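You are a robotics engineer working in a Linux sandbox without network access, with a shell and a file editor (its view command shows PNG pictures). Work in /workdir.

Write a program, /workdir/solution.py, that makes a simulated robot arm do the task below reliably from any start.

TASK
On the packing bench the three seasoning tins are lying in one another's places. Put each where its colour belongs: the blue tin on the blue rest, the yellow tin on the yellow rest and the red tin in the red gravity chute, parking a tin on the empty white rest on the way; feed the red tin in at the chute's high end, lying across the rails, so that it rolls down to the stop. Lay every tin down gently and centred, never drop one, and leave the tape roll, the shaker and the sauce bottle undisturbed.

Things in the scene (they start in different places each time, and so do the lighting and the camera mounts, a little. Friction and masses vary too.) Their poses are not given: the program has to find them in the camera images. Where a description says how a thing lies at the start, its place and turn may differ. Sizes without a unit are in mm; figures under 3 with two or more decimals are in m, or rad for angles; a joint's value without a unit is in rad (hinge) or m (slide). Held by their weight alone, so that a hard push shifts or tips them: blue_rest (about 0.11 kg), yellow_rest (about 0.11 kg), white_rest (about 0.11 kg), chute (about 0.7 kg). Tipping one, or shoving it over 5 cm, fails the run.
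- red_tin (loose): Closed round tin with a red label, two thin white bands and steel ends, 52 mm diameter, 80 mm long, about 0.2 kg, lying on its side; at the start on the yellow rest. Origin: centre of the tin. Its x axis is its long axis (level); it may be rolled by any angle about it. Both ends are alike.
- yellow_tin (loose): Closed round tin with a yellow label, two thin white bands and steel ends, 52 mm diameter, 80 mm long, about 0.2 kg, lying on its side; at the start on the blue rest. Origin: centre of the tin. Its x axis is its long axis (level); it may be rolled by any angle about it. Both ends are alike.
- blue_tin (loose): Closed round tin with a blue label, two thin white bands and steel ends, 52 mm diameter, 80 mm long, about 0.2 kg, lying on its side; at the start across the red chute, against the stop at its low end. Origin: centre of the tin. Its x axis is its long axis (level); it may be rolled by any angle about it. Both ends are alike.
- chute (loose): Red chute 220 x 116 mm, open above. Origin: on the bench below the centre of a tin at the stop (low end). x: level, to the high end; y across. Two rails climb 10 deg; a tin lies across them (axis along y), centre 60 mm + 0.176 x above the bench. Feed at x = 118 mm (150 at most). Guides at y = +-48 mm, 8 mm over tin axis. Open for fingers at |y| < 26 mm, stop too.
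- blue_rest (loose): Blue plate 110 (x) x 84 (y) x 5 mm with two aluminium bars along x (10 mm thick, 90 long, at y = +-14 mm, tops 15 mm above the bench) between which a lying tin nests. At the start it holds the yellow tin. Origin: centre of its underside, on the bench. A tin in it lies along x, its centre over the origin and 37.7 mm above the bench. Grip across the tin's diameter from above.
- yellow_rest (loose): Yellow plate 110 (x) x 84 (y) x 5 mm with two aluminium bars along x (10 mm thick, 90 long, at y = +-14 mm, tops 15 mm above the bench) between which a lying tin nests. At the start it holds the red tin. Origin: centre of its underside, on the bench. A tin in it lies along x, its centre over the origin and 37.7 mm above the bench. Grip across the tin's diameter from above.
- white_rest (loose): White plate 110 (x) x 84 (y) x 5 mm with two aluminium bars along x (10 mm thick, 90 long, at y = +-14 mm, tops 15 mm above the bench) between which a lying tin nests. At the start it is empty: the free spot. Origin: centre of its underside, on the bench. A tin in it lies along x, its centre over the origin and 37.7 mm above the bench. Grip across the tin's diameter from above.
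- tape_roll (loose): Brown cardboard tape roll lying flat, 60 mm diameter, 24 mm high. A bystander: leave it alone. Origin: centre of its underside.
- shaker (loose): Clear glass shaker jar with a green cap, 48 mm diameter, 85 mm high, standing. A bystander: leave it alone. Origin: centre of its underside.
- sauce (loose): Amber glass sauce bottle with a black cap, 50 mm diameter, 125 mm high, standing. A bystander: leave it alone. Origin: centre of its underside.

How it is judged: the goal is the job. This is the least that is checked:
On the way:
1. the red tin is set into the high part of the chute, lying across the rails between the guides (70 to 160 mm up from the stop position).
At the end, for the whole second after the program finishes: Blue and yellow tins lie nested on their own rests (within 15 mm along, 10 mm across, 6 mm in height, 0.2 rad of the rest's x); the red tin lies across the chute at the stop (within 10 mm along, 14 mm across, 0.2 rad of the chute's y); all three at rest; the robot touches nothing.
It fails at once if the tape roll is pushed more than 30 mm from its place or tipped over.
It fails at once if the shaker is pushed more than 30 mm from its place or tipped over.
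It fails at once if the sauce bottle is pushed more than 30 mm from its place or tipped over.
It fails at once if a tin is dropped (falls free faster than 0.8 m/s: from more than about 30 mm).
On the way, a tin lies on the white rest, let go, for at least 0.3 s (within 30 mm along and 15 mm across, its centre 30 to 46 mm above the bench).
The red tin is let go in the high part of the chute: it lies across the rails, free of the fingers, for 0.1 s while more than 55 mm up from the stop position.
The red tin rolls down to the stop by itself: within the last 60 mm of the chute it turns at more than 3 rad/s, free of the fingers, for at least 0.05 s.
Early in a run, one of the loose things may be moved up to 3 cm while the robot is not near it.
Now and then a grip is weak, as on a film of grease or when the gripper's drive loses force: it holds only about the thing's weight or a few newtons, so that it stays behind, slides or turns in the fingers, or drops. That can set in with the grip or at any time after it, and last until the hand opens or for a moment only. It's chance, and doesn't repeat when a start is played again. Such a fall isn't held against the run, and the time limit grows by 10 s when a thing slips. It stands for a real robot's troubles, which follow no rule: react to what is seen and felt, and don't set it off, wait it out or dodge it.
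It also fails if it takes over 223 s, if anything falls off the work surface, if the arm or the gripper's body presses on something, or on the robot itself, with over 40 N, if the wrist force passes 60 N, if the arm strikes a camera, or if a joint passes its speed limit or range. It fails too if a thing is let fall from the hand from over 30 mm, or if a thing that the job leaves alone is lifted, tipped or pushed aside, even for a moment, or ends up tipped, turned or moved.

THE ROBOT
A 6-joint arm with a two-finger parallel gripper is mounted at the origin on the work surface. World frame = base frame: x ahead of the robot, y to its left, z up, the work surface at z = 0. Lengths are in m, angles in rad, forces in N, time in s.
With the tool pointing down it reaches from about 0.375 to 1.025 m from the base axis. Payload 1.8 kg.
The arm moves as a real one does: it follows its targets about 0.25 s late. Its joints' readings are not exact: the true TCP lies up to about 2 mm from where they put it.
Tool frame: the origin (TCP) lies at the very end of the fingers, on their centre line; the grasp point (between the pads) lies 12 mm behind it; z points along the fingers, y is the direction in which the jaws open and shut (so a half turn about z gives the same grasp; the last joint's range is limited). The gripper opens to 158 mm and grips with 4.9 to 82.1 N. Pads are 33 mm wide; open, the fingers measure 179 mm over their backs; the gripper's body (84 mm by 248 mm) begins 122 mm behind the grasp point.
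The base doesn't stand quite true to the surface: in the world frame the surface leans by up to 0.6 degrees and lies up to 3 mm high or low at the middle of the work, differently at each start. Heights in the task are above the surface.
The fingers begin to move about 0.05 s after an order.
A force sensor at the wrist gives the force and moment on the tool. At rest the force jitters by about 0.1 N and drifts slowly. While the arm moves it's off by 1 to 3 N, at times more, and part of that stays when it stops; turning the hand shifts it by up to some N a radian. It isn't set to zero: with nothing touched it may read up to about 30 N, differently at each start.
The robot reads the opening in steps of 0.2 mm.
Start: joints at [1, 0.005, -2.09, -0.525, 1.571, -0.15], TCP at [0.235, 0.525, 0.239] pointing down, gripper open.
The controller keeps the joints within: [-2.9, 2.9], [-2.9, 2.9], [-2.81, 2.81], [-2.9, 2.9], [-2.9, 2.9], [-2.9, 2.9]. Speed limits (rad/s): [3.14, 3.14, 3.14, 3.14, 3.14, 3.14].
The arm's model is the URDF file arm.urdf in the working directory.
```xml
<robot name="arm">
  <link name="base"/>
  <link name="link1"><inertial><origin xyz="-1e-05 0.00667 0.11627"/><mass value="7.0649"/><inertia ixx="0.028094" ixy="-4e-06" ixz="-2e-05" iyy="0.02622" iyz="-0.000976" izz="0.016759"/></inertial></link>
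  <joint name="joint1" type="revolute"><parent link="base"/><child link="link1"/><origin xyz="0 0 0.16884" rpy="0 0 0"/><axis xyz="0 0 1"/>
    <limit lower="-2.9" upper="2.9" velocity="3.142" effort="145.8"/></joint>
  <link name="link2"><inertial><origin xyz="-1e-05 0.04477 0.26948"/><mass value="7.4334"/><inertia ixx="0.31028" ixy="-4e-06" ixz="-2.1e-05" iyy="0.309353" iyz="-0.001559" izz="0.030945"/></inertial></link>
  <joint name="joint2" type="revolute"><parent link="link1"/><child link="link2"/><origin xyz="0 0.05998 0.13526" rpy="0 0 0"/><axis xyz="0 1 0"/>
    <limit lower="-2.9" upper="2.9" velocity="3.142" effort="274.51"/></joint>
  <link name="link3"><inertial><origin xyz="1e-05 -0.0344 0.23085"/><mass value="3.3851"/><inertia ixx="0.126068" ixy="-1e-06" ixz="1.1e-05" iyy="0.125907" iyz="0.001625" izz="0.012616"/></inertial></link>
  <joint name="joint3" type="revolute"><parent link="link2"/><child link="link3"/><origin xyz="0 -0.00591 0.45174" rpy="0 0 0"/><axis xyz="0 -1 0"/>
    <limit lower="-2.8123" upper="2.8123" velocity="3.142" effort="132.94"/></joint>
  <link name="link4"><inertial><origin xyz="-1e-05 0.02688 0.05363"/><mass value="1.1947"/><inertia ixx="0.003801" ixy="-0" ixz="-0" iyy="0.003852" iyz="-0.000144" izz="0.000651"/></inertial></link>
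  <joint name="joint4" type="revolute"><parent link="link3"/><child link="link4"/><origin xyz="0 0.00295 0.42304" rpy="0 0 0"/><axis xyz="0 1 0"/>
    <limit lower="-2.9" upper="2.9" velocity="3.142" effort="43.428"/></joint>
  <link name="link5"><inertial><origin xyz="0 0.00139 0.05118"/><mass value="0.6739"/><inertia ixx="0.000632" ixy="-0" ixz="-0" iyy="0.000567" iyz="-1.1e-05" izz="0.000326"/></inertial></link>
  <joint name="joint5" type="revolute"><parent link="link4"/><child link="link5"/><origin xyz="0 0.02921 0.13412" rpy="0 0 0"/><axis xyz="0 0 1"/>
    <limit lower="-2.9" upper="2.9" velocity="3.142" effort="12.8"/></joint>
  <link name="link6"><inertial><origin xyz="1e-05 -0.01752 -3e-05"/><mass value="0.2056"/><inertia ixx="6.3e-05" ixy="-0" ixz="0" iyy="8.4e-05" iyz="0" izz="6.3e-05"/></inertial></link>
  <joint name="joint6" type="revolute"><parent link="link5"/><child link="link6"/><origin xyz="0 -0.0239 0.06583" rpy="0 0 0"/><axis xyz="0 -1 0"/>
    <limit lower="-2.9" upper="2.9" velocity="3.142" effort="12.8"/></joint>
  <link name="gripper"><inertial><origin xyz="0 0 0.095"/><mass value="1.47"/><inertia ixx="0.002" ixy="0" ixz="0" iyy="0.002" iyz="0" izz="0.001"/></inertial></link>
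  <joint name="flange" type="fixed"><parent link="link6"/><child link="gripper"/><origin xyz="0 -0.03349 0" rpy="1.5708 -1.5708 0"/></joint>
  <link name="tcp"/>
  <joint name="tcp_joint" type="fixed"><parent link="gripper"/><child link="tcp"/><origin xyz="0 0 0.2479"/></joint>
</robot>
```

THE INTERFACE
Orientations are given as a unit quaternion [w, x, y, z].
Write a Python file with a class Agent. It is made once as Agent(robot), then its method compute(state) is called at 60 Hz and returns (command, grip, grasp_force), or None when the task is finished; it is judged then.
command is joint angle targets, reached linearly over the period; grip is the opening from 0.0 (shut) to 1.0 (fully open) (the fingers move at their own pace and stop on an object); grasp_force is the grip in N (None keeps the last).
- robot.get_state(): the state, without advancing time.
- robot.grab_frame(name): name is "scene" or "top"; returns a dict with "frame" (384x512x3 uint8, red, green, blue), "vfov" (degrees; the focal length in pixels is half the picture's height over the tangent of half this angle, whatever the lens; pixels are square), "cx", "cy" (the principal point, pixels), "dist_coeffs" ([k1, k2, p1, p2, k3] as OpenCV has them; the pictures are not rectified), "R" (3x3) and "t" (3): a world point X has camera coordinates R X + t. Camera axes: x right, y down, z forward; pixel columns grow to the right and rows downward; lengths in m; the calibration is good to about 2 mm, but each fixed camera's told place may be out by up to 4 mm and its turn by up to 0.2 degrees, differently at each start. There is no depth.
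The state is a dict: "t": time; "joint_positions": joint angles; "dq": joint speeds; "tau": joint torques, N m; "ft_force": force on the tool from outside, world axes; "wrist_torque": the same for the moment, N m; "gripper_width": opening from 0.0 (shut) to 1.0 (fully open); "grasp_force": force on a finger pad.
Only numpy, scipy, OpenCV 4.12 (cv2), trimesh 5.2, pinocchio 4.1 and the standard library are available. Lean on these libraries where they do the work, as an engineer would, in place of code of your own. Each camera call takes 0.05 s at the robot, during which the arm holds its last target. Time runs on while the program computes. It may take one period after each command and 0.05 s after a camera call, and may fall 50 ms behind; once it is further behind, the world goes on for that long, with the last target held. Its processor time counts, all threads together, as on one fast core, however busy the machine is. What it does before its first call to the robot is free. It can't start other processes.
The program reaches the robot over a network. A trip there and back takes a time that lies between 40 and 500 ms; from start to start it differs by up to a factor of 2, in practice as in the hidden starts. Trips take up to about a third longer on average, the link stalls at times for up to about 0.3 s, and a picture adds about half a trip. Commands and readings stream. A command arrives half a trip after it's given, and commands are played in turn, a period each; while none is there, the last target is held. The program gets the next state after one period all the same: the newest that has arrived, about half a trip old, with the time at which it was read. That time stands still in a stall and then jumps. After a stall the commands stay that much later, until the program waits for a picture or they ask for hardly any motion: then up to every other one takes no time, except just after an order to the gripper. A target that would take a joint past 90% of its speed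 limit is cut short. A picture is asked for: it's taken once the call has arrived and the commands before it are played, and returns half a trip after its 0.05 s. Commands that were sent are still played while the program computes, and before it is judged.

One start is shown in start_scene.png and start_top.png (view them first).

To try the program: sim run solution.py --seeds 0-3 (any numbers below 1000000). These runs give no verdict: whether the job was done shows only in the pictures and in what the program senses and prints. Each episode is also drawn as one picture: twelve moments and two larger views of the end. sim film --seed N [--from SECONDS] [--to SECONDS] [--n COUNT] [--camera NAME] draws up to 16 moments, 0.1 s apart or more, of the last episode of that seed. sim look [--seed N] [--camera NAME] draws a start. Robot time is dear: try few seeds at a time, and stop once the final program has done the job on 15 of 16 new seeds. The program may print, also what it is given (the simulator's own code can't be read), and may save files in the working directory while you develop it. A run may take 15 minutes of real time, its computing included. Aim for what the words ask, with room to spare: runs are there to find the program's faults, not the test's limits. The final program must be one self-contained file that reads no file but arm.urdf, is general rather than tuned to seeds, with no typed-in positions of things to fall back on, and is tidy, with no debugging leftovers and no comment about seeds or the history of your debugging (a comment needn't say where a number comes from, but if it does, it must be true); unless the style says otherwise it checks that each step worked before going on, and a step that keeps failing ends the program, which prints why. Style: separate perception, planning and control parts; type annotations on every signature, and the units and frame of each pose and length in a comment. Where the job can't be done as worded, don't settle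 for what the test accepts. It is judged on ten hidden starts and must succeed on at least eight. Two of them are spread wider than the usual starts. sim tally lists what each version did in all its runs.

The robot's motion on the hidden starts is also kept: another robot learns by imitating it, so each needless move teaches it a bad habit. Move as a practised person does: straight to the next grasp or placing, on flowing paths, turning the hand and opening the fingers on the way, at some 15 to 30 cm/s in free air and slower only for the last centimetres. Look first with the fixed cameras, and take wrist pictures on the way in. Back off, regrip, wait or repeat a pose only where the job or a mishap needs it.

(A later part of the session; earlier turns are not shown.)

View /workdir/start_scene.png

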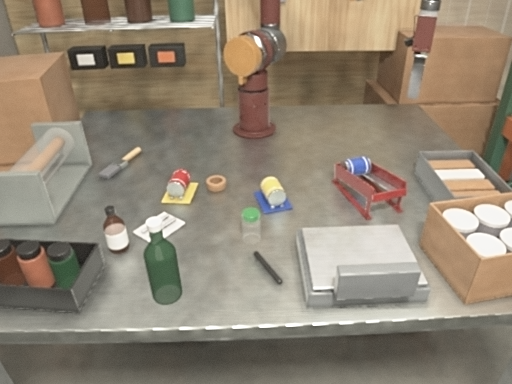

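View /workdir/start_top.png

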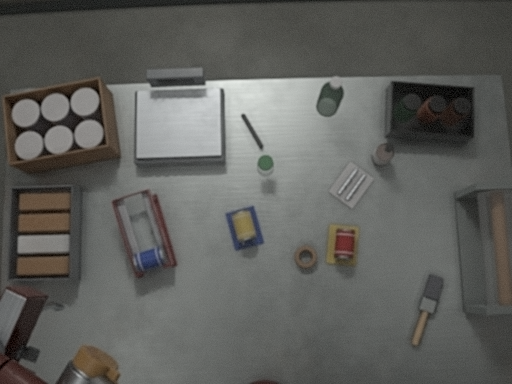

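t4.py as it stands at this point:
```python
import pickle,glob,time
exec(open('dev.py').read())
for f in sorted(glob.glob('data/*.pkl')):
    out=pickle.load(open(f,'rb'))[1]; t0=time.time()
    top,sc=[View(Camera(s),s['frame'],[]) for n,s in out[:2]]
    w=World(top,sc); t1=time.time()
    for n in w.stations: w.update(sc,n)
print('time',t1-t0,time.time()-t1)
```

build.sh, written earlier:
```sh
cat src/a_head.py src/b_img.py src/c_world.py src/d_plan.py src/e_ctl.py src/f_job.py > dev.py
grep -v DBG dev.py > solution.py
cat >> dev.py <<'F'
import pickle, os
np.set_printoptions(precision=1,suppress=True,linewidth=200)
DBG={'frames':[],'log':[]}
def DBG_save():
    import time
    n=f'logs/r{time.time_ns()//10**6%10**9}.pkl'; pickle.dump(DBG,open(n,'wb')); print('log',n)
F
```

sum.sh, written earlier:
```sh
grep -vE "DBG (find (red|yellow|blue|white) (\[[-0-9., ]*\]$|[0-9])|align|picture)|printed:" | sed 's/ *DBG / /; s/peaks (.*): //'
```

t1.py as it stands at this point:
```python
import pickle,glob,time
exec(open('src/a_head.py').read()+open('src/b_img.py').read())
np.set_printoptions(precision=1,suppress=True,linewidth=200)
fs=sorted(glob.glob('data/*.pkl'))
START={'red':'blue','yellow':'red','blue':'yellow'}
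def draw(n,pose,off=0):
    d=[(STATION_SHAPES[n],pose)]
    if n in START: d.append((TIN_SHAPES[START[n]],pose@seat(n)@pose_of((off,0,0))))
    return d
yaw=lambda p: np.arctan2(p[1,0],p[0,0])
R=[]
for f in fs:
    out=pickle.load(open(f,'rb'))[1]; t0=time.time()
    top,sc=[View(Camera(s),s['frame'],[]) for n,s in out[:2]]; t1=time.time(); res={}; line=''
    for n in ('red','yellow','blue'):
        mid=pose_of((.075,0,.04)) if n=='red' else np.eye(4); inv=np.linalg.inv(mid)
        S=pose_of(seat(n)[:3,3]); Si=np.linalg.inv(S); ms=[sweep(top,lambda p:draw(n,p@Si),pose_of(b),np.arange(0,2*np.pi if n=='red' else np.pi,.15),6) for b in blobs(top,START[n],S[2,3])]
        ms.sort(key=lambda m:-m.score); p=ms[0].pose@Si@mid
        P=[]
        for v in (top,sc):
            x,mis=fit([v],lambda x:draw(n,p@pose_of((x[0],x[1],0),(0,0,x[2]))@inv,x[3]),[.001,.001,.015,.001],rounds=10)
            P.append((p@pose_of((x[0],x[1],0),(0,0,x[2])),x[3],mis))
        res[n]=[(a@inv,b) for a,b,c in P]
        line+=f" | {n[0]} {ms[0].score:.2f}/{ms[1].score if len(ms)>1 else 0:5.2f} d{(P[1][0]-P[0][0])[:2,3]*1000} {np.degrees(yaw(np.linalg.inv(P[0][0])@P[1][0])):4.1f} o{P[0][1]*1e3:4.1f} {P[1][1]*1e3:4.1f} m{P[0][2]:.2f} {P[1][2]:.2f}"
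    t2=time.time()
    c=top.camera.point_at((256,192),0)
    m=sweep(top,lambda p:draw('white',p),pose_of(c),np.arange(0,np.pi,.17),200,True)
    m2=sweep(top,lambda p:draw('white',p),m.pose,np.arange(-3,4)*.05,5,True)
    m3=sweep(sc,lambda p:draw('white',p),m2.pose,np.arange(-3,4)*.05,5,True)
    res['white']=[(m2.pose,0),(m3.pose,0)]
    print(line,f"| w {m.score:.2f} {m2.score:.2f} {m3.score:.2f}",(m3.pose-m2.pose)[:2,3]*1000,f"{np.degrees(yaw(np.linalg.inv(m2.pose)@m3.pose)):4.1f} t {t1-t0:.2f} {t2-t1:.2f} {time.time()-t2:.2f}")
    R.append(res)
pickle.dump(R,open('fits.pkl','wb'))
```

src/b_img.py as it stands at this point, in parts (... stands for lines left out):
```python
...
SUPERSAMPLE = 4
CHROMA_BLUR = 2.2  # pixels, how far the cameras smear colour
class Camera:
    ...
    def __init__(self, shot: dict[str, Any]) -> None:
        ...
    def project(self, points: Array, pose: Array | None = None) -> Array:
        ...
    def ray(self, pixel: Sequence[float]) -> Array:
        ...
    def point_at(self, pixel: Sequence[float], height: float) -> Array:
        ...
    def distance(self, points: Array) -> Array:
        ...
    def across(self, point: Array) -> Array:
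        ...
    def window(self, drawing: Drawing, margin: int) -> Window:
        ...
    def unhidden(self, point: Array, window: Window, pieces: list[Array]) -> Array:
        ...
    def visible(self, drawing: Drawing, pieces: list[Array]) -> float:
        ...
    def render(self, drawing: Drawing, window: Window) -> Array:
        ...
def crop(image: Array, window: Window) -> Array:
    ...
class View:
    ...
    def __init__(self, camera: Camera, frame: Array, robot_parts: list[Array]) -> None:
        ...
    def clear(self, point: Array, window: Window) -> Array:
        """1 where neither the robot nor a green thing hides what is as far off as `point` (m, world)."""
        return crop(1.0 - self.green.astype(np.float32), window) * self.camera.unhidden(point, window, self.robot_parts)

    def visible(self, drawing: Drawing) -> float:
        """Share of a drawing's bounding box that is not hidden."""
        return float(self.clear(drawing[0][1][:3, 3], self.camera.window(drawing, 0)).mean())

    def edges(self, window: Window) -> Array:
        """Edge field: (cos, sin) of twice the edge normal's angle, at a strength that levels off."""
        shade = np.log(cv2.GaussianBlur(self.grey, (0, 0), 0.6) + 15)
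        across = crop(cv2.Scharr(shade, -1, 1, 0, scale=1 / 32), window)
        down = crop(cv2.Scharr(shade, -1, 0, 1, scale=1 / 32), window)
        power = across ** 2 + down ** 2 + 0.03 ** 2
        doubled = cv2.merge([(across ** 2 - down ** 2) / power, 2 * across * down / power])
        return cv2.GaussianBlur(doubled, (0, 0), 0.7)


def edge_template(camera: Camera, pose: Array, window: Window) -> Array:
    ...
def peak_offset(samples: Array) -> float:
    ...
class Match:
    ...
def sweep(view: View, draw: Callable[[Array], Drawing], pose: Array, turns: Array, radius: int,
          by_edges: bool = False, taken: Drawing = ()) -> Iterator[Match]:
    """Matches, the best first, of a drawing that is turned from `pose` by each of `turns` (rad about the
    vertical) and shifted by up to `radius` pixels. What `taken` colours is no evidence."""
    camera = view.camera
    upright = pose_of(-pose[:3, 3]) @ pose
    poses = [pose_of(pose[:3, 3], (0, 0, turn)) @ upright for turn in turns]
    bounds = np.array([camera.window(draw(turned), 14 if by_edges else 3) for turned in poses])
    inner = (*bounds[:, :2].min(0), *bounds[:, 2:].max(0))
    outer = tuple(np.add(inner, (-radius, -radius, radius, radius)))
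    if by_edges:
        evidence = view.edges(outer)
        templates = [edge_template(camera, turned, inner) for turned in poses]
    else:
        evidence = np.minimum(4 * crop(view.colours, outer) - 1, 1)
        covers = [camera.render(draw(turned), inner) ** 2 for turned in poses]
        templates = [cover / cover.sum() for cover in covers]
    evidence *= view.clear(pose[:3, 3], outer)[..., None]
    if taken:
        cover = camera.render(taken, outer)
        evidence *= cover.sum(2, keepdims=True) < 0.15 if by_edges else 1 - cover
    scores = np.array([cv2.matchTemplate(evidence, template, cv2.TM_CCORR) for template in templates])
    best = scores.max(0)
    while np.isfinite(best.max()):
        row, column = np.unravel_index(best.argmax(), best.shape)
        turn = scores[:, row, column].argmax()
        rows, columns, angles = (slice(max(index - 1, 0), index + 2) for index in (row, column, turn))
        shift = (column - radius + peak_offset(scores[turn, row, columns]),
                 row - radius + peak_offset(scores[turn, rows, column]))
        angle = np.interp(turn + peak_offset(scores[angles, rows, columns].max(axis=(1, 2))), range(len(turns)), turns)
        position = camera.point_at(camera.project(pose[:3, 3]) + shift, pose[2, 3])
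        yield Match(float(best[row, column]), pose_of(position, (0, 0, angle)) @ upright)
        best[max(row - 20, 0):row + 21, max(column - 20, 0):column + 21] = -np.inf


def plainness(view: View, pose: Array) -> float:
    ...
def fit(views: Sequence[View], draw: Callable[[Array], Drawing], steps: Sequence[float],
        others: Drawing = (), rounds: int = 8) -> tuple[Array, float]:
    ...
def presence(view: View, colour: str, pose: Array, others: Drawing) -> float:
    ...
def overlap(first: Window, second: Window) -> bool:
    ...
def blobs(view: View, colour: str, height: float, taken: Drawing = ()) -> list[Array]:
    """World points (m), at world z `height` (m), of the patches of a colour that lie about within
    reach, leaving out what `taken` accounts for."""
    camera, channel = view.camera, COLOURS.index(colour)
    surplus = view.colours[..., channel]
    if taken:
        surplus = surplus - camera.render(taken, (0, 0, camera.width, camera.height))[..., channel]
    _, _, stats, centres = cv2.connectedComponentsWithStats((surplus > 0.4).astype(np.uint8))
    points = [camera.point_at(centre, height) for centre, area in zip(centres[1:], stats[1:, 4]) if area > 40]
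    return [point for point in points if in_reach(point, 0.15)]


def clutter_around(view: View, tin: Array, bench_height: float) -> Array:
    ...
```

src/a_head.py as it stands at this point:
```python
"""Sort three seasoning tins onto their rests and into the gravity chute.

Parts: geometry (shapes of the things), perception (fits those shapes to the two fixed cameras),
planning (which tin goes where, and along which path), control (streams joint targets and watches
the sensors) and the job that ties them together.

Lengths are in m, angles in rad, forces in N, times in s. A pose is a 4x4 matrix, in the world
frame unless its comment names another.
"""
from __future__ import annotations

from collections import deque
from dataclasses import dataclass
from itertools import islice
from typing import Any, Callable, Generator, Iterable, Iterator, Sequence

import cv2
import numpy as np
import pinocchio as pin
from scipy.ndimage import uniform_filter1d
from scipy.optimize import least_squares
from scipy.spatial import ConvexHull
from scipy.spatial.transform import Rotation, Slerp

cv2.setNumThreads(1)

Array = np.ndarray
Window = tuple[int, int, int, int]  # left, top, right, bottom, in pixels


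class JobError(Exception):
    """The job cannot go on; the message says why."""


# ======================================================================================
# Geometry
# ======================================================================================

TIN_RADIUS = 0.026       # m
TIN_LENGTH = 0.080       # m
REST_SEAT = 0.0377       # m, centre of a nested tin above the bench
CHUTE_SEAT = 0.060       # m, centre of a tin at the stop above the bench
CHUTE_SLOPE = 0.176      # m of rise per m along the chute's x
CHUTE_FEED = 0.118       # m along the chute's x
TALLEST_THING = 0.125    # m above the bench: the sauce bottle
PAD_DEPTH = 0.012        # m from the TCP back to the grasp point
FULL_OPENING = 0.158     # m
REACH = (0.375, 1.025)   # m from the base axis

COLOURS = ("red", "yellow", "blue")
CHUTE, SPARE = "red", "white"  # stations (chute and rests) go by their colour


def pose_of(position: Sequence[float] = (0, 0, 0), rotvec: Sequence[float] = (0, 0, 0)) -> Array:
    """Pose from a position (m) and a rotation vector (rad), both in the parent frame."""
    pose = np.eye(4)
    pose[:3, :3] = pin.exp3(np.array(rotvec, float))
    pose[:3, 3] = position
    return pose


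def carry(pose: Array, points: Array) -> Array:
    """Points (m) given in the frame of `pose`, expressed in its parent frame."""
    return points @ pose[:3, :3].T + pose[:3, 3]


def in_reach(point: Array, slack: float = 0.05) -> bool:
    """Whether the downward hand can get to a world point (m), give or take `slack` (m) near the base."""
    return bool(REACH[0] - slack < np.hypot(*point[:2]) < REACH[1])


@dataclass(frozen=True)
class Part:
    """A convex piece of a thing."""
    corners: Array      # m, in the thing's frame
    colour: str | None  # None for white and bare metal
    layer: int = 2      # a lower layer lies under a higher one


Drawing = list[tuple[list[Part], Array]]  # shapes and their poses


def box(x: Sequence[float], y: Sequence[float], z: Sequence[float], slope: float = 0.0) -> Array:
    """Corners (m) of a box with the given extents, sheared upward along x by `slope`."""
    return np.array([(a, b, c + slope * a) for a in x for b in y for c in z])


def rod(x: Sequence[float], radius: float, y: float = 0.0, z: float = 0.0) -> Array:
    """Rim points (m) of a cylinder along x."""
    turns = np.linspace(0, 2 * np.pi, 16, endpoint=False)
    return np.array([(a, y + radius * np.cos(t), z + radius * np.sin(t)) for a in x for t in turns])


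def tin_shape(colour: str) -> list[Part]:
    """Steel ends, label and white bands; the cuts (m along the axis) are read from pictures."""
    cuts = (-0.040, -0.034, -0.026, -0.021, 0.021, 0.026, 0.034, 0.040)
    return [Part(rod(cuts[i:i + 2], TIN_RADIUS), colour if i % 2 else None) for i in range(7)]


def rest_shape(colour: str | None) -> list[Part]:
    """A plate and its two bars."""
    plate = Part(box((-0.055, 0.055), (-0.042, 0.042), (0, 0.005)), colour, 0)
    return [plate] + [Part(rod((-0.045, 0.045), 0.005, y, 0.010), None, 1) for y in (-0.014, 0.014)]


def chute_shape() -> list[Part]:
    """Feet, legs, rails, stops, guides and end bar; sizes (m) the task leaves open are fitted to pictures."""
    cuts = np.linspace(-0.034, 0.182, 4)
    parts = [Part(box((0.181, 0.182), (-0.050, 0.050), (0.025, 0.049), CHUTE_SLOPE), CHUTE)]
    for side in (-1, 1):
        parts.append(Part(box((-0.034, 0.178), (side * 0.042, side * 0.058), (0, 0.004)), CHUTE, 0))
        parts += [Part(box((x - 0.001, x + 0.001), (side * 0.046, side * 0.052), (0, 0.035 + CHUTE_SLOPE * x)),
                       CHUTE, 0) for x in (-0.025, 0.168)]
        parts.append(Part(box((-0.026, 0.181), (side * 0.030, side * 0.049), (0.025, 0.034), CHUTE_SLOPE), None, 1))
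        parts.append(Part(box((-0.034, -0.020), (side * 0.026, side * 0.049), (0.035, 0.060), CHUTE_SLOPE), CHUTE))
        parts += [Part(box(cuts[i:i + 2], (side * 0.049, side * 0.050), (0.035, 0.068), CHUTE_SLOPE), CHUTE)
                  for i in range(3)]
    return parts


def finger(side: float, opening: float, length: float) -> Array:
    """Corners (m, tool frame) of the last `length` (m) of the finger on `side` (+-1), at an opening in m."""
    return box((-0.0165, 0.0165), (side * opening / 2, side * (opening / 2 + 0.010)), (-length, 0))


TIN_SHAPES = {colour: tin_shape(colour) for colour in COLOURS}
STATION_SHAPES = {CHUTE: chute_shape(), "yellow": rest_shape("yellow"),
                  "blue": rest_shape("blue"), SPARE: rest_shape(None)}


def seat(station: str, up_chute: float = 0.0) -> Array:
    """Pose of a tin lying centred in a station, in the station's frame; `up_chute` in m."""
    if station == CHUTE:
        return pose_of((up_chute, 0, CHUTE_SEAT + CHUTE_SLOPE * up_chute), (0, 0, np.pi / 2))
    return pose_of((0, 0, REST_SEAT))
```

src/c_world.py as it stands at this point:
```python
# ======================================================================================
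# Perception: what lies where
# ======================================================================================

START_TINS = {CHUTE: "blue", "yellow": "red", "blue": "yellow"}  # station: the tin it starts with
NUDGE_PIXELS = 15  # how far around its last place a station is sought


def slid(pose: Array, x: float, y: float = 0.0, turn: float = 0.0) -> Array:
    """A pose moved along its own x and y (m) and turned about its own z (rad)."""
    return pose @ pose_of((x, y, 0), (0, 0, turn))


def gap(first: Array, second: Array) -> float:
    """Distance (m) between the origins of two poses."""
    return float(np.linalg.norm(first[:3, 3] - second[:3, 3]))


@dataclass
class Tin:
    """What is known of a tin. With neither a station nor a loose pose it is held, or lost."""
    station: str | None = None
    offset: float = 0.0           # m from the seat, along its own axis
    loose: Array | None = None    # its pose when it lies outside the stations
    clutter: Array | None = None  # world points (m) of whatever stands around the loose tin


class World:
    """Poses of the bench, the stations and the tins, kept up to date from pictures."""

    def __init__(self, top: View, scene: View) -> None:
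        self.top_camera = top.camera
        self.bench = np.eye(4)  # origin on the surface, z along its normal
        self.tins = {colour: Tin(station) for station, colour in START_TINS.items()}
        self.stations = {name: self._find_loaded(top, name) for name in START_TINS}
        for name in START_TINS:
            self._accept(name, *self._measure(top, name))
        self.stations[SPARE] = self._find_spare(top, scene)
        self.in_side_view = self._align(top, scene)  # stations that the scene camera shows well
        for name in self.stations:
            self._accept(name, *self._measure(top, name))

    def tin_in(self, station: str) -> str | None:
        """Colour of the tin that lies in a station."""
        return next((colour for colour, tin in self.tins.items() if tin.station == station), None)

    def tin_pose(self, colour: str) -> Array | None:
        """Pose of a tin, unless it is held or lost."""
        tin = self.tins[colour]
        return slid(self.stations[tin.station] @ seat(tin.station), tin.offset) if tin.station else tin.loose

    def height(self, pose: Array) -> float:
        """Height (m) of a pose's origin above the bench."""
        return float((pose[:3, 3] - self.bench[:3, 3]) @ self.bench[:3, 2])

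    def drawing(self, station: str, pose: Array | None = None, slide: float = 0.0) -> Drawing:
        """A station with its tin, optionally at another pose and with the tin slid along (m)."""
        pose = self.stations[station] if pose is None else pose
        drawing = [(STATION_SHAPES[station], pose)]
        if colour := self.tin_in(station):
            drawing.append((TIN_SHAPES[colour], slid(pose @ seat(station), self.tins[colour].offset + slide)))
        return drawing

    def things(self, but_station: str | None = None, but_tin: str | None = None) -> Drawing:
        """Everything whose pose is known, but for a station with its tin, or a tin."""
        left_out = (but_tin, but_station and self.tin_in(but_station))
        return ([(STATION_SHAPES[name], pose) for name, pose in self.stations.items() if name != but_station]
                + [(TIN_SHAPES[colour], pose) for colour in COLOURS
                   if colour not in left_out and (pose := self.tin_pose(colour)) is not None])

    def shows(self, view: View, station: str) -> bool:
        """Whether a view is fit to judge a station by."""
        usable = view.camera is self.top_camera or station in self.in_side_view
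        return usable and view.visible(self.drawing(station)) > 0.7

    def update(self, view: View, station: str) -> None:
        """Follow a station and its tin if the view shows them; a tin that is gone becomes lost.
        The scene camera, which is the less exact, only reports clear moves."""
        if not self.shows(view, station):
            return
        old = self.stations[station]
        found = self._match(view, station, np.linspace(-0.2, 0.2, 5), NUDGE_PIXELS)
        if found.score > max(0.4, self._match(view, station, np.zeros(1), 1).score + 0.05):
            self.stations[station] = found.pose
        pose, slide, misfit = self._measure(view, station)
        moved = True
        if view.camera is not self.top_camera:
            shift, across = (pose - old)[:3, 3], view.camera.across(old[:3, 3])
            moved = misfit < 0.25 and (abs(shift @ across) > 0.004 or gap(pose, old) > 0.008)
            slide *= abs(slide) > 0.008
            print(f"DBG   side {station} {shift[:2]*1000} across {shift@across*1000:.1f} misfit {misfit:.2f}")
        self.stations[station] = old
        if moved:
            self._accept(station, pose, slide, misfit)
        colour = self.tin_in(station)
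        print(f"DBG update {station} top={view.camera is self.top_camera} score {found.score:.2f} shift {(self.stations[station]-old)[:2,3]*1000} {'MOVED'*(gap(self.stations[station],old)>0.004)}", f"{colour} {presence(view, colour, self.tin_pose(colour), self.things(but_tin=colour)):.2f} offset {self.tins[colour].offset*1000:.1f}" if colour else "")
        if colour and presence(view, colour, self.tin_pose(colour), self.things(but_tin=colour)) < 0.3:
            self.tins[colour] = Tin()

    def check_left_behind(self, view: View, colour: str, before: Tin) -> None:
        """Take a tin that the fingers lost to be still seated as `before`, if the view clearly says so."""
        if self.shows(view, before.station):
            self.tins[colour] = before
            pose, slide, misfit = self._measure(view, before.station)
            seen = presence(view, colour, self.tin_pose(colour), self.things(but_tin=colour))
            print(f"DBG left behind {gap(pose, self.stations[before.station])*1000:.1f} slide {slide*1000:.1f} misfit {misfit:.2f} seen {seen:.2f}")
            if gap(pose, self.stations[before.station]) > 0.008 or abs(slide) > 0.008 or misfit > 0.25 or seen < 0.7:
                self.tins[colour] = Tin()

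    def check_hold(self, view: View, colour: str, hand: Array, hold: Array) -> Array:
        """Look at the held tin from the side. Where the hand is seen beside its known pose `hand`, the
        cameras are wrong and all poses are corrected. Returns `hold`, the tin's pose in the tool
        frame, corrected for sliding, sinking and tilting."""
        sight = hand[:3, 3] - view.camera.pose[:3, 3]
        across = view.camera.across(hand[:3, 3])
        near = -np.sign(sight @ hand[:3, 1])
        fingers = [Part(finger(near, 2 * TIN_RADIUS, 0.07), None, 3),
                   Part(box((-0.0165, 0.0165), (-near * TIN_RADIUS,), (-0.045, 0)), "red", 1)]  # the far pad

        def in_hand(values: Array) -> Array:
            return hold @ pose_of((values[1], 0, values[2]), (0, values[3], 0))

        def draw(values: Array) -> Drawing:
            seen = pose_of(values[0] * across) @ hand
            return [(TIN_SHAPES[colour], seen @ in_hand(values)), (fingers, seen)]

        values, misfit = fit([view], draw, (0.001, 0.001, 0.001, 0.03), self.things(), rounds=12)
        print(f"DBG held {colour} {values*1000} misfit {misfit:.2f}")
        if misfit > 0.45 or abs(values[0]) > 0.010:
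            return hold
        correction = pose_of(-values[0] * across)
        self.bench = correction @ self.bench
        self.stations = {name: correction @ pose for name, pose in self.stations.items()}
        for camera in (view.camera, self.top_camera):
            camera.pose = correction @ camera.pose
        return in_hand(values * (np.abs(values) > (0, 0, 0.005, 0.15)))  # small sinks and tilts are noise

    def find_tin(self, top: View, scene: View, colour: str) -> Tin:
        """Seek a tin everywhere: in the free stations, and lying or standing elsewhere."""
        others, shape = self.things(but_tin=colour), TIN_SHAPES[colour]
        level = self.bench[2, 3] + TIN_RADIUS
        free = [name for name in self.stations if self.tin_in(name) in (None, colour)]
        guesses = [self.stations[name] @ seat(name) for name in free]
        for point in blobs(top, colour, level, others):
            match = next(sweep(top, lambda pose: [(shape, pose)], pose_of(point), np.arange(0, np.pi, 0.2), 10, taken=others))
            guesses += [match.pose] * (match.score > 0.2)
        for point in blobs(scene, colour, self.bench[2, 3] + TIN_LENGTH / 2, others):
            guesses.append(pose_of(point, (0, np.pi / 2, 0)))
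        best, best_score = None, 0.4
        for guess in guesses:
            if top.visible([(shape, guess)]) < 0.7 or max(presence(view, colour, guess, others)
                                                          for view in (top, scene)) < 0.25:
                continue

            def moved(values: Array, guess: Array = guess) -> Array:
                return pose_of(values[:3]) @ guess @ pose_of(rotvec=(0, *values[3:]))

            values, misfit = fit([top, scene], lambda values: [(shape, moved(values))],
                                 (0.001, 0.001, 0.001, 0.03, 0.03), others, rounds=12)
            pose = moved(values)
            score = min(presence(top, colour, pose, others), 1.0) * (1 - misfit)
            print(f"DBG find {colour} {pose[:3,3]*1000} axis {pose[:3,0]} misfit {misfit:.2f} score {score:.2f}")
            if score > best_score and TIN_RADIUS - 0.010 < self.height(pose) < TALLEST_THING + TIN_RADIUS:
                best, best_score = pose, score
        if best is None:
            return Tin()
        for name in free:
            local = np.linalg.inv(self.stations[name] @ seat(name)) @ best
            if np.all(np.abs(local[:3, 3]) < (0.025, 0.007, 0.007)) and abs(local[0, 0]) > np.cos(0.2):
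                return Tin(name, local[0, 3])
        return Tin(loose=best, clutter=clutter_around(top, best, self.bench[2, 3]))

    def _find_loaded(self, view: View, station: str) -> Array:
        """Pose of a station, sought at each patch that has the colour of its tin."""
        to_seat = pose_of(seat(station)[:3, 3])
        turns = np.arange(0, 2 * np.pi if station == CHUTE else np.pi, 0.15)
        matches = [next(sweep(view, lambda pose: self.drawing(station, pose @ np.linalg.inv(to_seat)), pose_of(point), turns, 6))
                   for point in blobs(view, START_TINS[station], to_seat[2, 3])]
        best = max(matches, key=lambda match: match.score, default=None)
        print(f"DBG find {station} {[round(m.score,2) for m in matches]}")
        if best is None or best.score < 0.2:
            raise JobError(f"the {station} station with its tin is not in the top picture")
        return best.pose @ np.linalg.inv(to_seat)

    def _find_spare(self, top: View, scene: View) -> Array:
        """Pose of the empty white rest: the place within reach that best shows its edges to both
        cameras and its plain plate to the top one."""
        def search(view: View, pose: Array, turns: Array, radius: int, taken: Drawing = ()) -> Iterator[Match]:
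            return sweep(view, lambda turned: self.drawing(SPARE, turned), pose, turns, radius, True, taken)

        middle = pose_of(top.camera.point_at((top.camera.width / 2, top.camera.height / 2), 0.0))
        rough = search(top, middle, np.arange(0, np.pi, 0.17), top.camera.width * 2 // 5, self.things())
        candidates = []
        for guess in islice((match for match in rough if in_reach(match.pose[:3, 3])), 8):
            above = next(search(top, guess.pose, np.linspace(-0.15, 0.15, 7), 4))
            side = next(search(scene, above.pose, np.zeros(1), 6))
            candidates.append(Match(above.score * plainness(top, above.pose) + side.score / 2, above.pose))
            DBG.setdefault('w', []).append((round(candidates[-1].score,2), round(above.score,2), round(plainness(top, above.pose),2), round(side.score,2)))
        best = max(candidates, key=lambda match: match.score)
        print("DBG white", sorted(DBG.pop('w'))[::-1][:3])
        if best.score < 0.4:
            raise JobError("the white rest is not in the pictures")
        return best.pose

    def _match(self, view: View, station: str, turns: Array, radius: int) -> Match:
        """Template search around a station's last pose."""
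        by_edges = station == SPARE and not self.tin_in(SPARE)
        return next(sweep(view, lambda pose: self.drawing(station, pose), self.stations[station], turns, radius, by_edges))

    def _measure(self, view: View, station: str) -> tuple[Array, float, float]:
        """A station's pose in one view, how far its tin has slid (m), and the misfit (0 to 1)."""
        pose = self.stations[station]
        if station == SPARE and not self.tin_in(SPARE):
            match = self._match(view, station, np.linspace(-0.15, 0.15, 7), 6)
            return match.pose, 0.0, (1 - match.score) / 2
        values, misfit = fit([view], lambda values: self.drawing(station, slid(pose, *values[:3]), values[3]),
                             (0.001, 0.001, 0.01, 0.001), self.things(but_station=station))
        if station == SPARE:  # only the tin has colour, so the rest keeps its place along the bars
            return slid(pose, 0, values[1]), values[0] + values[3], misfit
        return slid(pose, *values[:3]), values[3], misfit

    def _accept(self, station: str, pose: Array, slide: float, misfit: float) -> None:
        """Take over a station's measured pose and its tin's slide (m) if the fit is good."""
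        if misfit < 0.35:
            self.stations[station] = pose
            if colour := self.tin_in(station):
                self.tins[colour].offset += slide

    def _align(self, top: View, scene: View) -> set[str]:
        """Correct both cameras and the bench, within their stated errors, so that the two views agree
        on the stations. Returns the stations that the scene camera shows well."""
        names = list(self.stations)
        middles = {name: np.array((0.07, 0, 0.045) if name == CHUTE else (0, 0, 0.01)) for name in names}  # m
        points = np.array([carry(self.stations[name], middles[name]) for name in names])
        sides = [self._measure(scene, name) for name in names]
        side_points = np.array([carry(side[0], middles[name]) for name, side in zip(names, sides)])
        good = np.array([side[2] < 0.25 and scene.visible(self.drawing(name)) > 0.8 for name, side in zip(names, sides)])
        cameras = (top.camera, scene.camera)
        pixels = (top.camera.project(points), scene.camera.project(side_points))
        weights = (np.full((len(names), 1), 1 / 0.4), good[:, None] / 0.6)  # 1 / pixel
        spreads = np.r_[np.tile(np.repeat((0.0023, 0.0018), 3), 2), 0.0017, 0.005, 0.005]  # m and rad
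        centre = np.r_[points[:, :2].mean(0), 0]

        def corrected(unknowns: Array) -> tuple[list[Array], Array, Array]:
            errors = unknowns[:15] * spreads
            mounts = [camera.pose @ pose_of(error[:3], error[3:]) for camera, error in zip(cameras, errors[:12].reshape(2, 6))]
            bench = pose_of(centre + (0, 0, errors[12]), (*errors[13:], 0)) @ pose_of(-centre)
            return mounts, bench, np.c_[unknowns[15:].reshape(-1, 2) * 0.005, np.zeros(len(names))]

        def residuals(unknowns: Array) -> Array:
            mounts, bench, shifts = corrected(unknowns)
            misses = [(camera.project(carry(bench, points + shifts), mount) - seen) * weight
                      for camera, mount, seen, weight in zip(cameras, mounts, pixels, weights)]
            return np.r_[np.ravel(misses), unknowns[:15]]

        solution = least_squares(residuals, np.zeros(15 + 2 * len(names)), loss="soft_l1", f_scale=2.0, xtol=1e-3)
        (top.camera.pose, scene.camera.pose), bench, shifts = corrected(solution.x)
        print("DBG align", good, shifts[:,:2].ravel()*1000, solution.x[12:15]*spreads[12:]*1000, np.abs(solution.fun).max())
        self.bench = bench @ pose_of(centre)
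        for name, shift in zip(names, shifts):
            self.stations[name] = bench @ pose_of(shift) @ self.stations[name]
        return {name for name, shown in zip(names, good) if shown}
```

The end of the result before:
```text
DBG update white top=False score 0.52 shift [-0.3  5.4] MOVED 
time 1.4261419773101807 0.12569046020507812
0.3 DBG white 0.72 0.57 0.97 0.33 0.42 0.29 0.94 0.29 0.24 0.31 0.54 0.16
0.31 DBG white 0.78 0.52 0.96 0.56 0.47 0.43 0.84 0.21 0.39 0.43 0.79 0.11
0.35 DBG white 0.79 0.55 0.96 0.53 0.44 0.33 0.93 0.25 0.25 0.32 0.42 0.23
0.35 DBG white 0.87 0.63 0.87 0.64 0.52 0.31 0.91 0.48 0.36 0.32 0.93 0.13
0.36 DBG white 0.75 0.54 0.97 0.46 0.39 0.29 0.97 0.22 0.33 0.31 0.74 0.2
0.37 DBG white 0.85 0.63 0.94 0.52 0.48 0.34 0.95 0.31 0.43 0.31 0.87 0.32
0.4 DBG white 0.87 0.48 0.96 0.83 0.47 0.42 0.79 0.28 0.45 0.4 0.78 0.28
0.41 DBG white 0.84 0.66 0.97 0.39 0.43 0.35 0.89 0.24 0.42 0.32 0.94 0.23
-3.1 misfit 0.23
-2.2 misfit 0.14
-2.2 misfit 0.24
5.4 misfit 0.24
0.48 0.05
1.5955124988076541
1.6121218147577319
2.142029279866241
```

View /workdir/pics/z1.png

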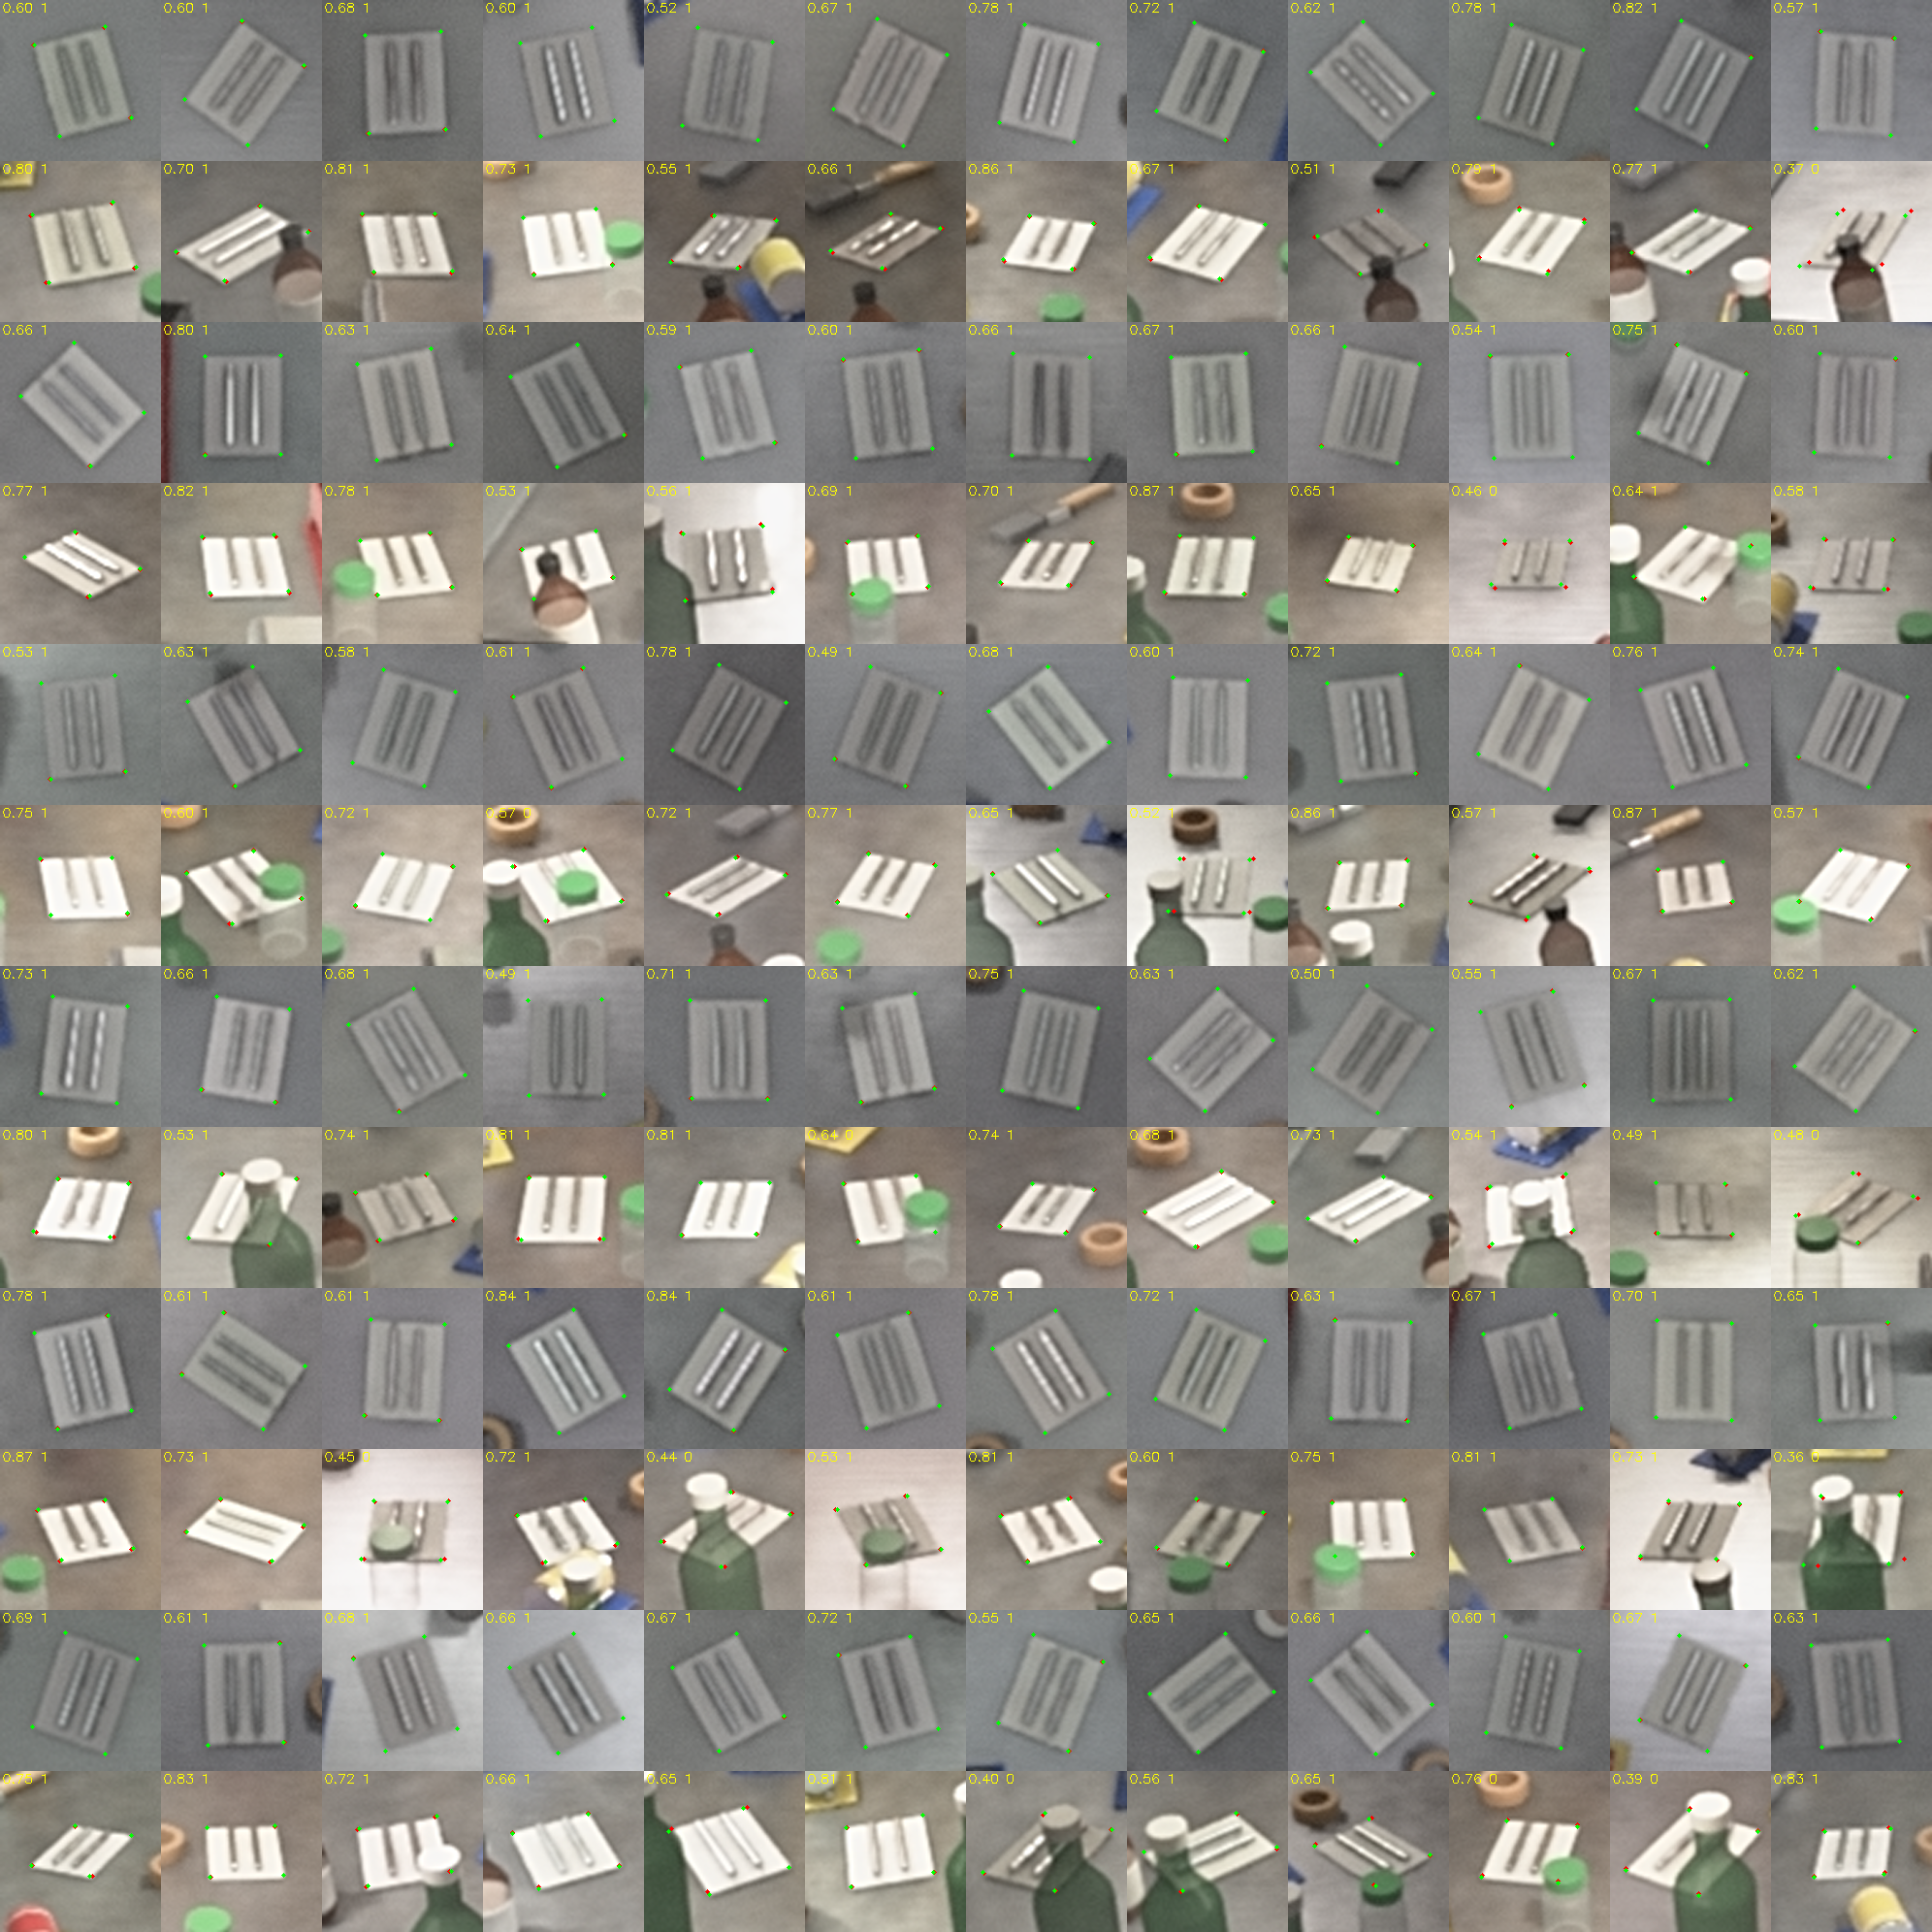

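```bash
cd /workdir; python - <<'E'
def rep(s,a,b):
    assert a in s,a
    return s.replace(a,b)
s=open('src/b_img.py').read()
s=rep(s,"    def edges(self, window: Window) -> Array:","    @cached_property\n    def edges(self) -> Array:")
s=rep(s,'''        across = crop(cv2.Scharr(shade, -1, 1, 0, scale=1 / 32), window)
        down = crop(cv2.Scharr(shade, -1, 0, 1, scale=1 / 32), window)
''','''        across, down = (cv2.Scharr(shade, -1, *order, scale=1 / 32) for order in ((1, 0), (0, 1)))
''')
s=rep(s,"view.edges(outer)","crop(view.edges, outer)")
s=rep(s,'''    surplus = view.colours[..., channel]
    if taken:
        surplus = surplus - camera.render(taken, (0, 0, camera.width, camera.height))[..., channel]
''','''    whole = (0, 0, camera.width, camera.height)
    surplus = view.colours[..., channel] * view.clear(camera.point_at(camera.matrix[:2, 2], height), whole)
    if taken:
        surplus -= camera.render(taken, whole)[..., channel]
''')
open('src/b_img.py','w').write(s)
s=open('src/a_head.py').read()
s=rep(s,"from itertools","from functools import cached_property\nfrom itertools")
open('src/a_head.py','w').write(s)
s=open('src/c_world.py').read()
s=rep(s,"np.pi, 0.15)","np.pi, 0.2)")
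s=rep(s,"np.arange(0, np.pi, 0.17)","np.arange(0, np.pi, np.pi / 16)")
s=rep(s,"        return {name for name, shown in zip(names, good) if shown}","""        agreed = np.abs(solution.fun[:-15].reshape(2, -1, 2)[1]).max(1) < 1.5
        return {name for name, shown, alike in zip(names, good, agreed) if shown and (alike or name == CHUTE)}""")
open('src/c_world.py','w').write(s)
E
sh build.sh; export OMP_NUM_THREADS=1; python t4.py > o.txt; grep -E "MOVED|time" o.txt; grep "DBG white" o.txt | tr -d '[](),' | awk '{print $3-$7,$0}' | sort -n | head -3; grep -E "DBG find (red|yellow|blue)" o.txt | python -c "
import sys
r=[sorted(eval(l[l.index('['):]))[::-1]+[-1] for l in sys.stdin]; print(min(x[0] for x in r),max(x[1] for x in r))"
cat > mkdrop.sh <<'E'
cp dev.py drop.py; cat >> drop.py <<F
_step=Arm.step; _T={'n':0,'k':0,'held':False}
def step(self,pose=None):
    if 'at' not in _T:
        r=np.random.default_rng(int(abs(self.forces[0][0])*1e4)); _T['c']=r.integers(1,5); _T['at']=r.integers($1,$2); print('DROP',_T['c'],_T['at'])
    c=_step(self,pose); held=self.opening<0.06
    if held and not _T['held']: _T['n']+=1; _T['k']=0
    _T['held']=held; _T['k']+=pose is not None
    if held and _T['n']==_T['c'] and _T['at']<=_T['k']<_T['at']+7: return c[0],0.06/FULL_OPENING,c[2]
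    return c
Arm.step=step
F
E
sh mkdrop.sh 15 140; sim run drop.py --seeds 12-17 > o.txt; grep -vE "DBG +(update|side|white)" o.txt | sh sum.sh; grep MOVED o.txt
```

```text
time 1.321441888809204 0.11331844329833984
0.29 DBG white 0.72 0.57 0.97 0.33 0.43 0.29 0.94 0.32 0.35 0.3 0.92 0.15
0.31 DBG white 0.73 0.55 0.97 0.41 0.42 0.35 0.98 0.14 0.31 0.31 0.63 0.23
0.34 DBG white 0.87 0.63 0.87 0.64 0.53 0.32 0.92 0.47 0.36 0.32 0.94 0.11
0.47 0.04
seed 12: ran (52.6 s, 1.62 s of it while the program computed)
  {'wrist_N': 12.24, 'joint_speed': 0.39}
    DROP 1 57
 down t=7.73 dz meas 136.6 cmd 137.5 push [ 0.5 -0.   0.3]
    7.8 s, blue tin: it slipped out of the fingers
 find blue [534.7 226.   22.6] axis [ 0.3  0.9 -0. ] misfit 0.03 score 0.97
 find blue [553.8 219.6  50.7] axis [-0.1  0.2 -1. ] misfit 0.25 score 0.75
 find blue [534.6 225.9  22.4] axis [ 0.3  0.9 -0. ] misfit 0.03 score 0.97
 find blue [554.  219.3  49.3] axis [-0.   0.2 -1. ] misfit 0.27 score 0.73
 down t=23.18 dz meas 0.5 cmd -2.7 push [-0.4 -0.2  1.5]
 held red [ 2.  -1.5  0.  -5.2] misfit 0.11
 down t=33.37 dz meas -0.6 cmd -4.0 push [-1.1 -0.2  1.7]
 down t=41.41 dz meas 1.2 cmd -1.7 push [-0.3  0.5  2.2]
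 down t=48.70 dz meas -0.7 cmd -4.1 push [-0.2  0.4  1.8]
    All three tins are in place
    log logs/r220507010.pkl
seed 13: ran (52.63 s, 1.68 s of it while the program computed)
  {'wrist_N': 13.74, 'joint_speed': 0.5}
    DROP 3 138
 down t=10.51 dz meas 0.3 cmd -2.5 push [-0.6 -0.2  1.7]
 held red [  0.1  -0.1   1.7 -13.5] misfit 0.20
 down t=20.39 dz meas -0.0 cmd -2.4 push [-0.8 -0.5  1.6]
 down t=26.89 dz meas 124.2 cmd 41.1 push [ 0.7 -0.3  2.9]
    26.9 s, yellow tin: it slipped out of the fingers
 find yellow [ 613.8 -264.3   23.8] axis [0.9 0.3 0.1] misfit 0.15 score -0.35
 find yellow [ 571.4 -167.3   26. ] axis [0.8 0.6 0. ] misfit 0.09 score 0.91
 find yellow [ 575.8 -179.2   47.1] axis [-0.1  0.5 -0.8] misfit 0.22 score 0.78
 find yellow [ 611.7 -264.9   22.1] axis [0.9 0.3 0.2] misfit 0.15 score -0.35
 find yellow [ 571.2 -167.5   25.7] axis [ 0.8  0.6 -0. ] misfit 0.09 score 0.91
 find yellow [ 575.4 -179.5   47.7] axis [-0.2  0.5 -0.9] misfit 0.22 score 0.78
 down t=41.50 dz meas 0.4 cmd -2.9 push [-0.1 -0.4  1.6]
 down t=49.19 dz meas 1.0 cmd -1.4 push [-0.7 -0.2  1.7]
    All three tins are in place
    log logs/r220508596.pkl
seed 14: ran (44.25 s, 1.43 s of it while the program computed)
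  {'wrist_N': 19.95, 'joint_speed': 0.56}
    DROP 4 96
 down t=9.86 dz meas 1.6 cmd -1.7 push [-0.5 -0.2  1.6]
 held red [ 1.9 -4.9  3.3 -6.6] misfit 0.08
 down t=21.18 dz meas -2.2 cmd -5.5 push [-0.8 -0.6  1.6]
 down t=29.98 dz meas 2.6 cmd -1.0 push [-0.2  0.4  1.6]
 down t=35.32 dz meas 74.8 cmd 138.3 push [-0.1  1.7 -0.5]
 left behind 0.1 slide 1.9 misfit 0.14 seen 1.10
    36.0 s, blue tin: it slipped out of the fingers
 down t=40.76 dz meas 8.0 cmd 1.6 push [ 0.1 -0.2  5. ]
    All three tins are in place
    log logs/r220509394.pkl
seed 15: ran (41.63 s, 1.69 s of it while the program computed)
  {'wrist_N': 29.68, 'joint_speed': 0.43}
    DROP 3 128
 down t=11.18 dz meas 0.3 cmd -3.4 push [-0.4 -0.2  1.7]
 held red [ 1.1 -2.2 -1.6  6.1] misfit 0.17
 down t=20.03 dz meas 1.7 cmd -0.9 push [-0.7 -0.5  1.8]
 down t=27.32 dz meas 14.9 cmd 3.0 push [-5.1  0.7 14.2]
    28.4 s, yellow tin: it did not come down at the height of its seat
 find yellow [490.2  66.2  37.7] axis [0.9 0.4 0.1] misfit 0.03 score 0.97
 find yellow [488.4  66.3  35.2] axis [0.9 0.4 0.1] misfit 0.02 score 0.98
 find yellow [488.9  66.5  35.3] axis [0.9 0.4 0.1] misfit 0.02 score 0.98
 find yellow [459.3  58.7  33. ] axis [ 0.3  0.4 -0.9] misfit 0.19 score 0.34
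 down t=37.90 dz meas 0.9 cmd -2.6 push [-0.1 -0.6  1.8]
    All three tins are in place
    log logs/r220493078.pkl
seed 16: ran (52.38 s, 1.92 s of it while the program computed)
  {'wrist_N': 13.79, 'joint_speed': 0.38}
    DROP 2 75
 down t=10.75 dz meas 2.4 cmd -1.2 push [-0.2 -0.1  1.7]
    16.6 s, red tin: it slipped out of the fingers
 find red [ 811.5 -501.6   37.3] axis [-0.2  1.  -0.3] misfit 0.32 score 0.19
 find red [ 494.7 -173.3   25.7] axis [ 0.9  0.4 -0. ] misfit 0.12 score 0.88
 find red [ 496.4 -180.8   49.7] axis [ 0.   0.1 -1. ] misfit 0.49 score 0.51
 find red [ 815.3 -506.7   55.6] axis [ 0.   0.1 -1. ] misfit 0.45 score 0.21
 find red [ 494.6 -173.3   26. ] axis [ 0.9  0.4 -0. ] misfit 0.12 score 0.88
 find red [ 496.6 -180.8   49.2] axis [ 0.   0.1 -1. ] misfit 0.49 score 0.51
 find red [ 812.7 -507.9   50.1] axis [ 0.2  0.2 -1. ] misfit 0.46 score 0.18
 held red [  0.8   3.6   2.3 -45.1] misfit 0.13
 down t=33.98 dz meas -2.2 cmd -5.1 push [-1.   0.1  2.1]
 down t=41.22 dz meas 6.8 cmd 1.4 push [-1.5  1.   2.3]
 down t=48.58 dz meas -0.3 cmd -3.3 push [ 0.1 -0.4  1.6]
    All three tins are in place
    log logs/r220567090.pkl
seed 17: ran (53.37 s, 1.67 s of it while the program computed)
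  {'wrist_N': 16.9, 'joint_speed': 0.46}
    DROP 2 139
 down t=11.35 dz meas -0.1 cmd -3.0 push [-0.6  0.1  1.6]
 held red [1.4 1.7 1.5 6.1] misfit 0.18
 down t=18.98 dz meas 54.3 cmd 12.7 push [ 0.1 -0.2 -0.5]
    19.0 s, red tin: it slipped out of the fingers
 find red [431.5 173.1  61.4] axis [0.1 1.  0. ] misfit 0.07 score 0.93
 find red [ 811.7 -495.9   29.5] axis [-0.4  0.8 -0.4] misfit 0.40 score 0.19
 find red [431.4 175.1  53.4] axis [0.1 1.  0.1] misfit 0.09 score 0.91
 find red [406.7 181.5  43.9] axis [ 0.6  0.  -0.8] misfit 0.13 score 0.87
 find red [ 816.6 -504.1   50.3] axis [ 0.1  0.2 -1. ] misfit 0.45 score 0.22
 held red [ 0.8  0.2  3.6 -5.2] misfit 0.17
 down t=30.10 dz meas 0.8 cmd -2.5 push [-1.4 -0.1  2.1]
 down t=38.07 dz meas 2.0 cmd -1.1 push [-0.6 -0.1  1.6]
 down t=42.63 dz meas 68.2 cmd 138.9 push [1.5 1.2 0. ]
 left behind 3.2 slide 2.0 misfit 0.07 seen 1.08
    43.2 s, blue tin: it slipped out of the fingers
 down t=49.45 dz meas 0.1 cmd -3.5 push [-0.2  0.4  1.5]
    All three tins are in place
    log logs/r220594785.pkl
seed 12 drawn, picture: /workdir/pics/film_91_12.png
seed 13 drawn, picture: /workdir/pics/film_91_13.png
seed 14 drawn, picture: /workdir/pics/film_91_14.png
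seed 15 drawn, picture: /workdir/pics/film_91_15.png
seed 16 drawn, picture: /workdir/pics/film_91_16.png
seed 17 drawn, picture: /workdir/pics/film_91_17.png
6 run
    DBG update yellow top=True score 0.96 shift [ 7.2 -2.3] MOVED 
    DBG update red top=True score 0.59 shift [-4.6 -0.3] MOVED
```

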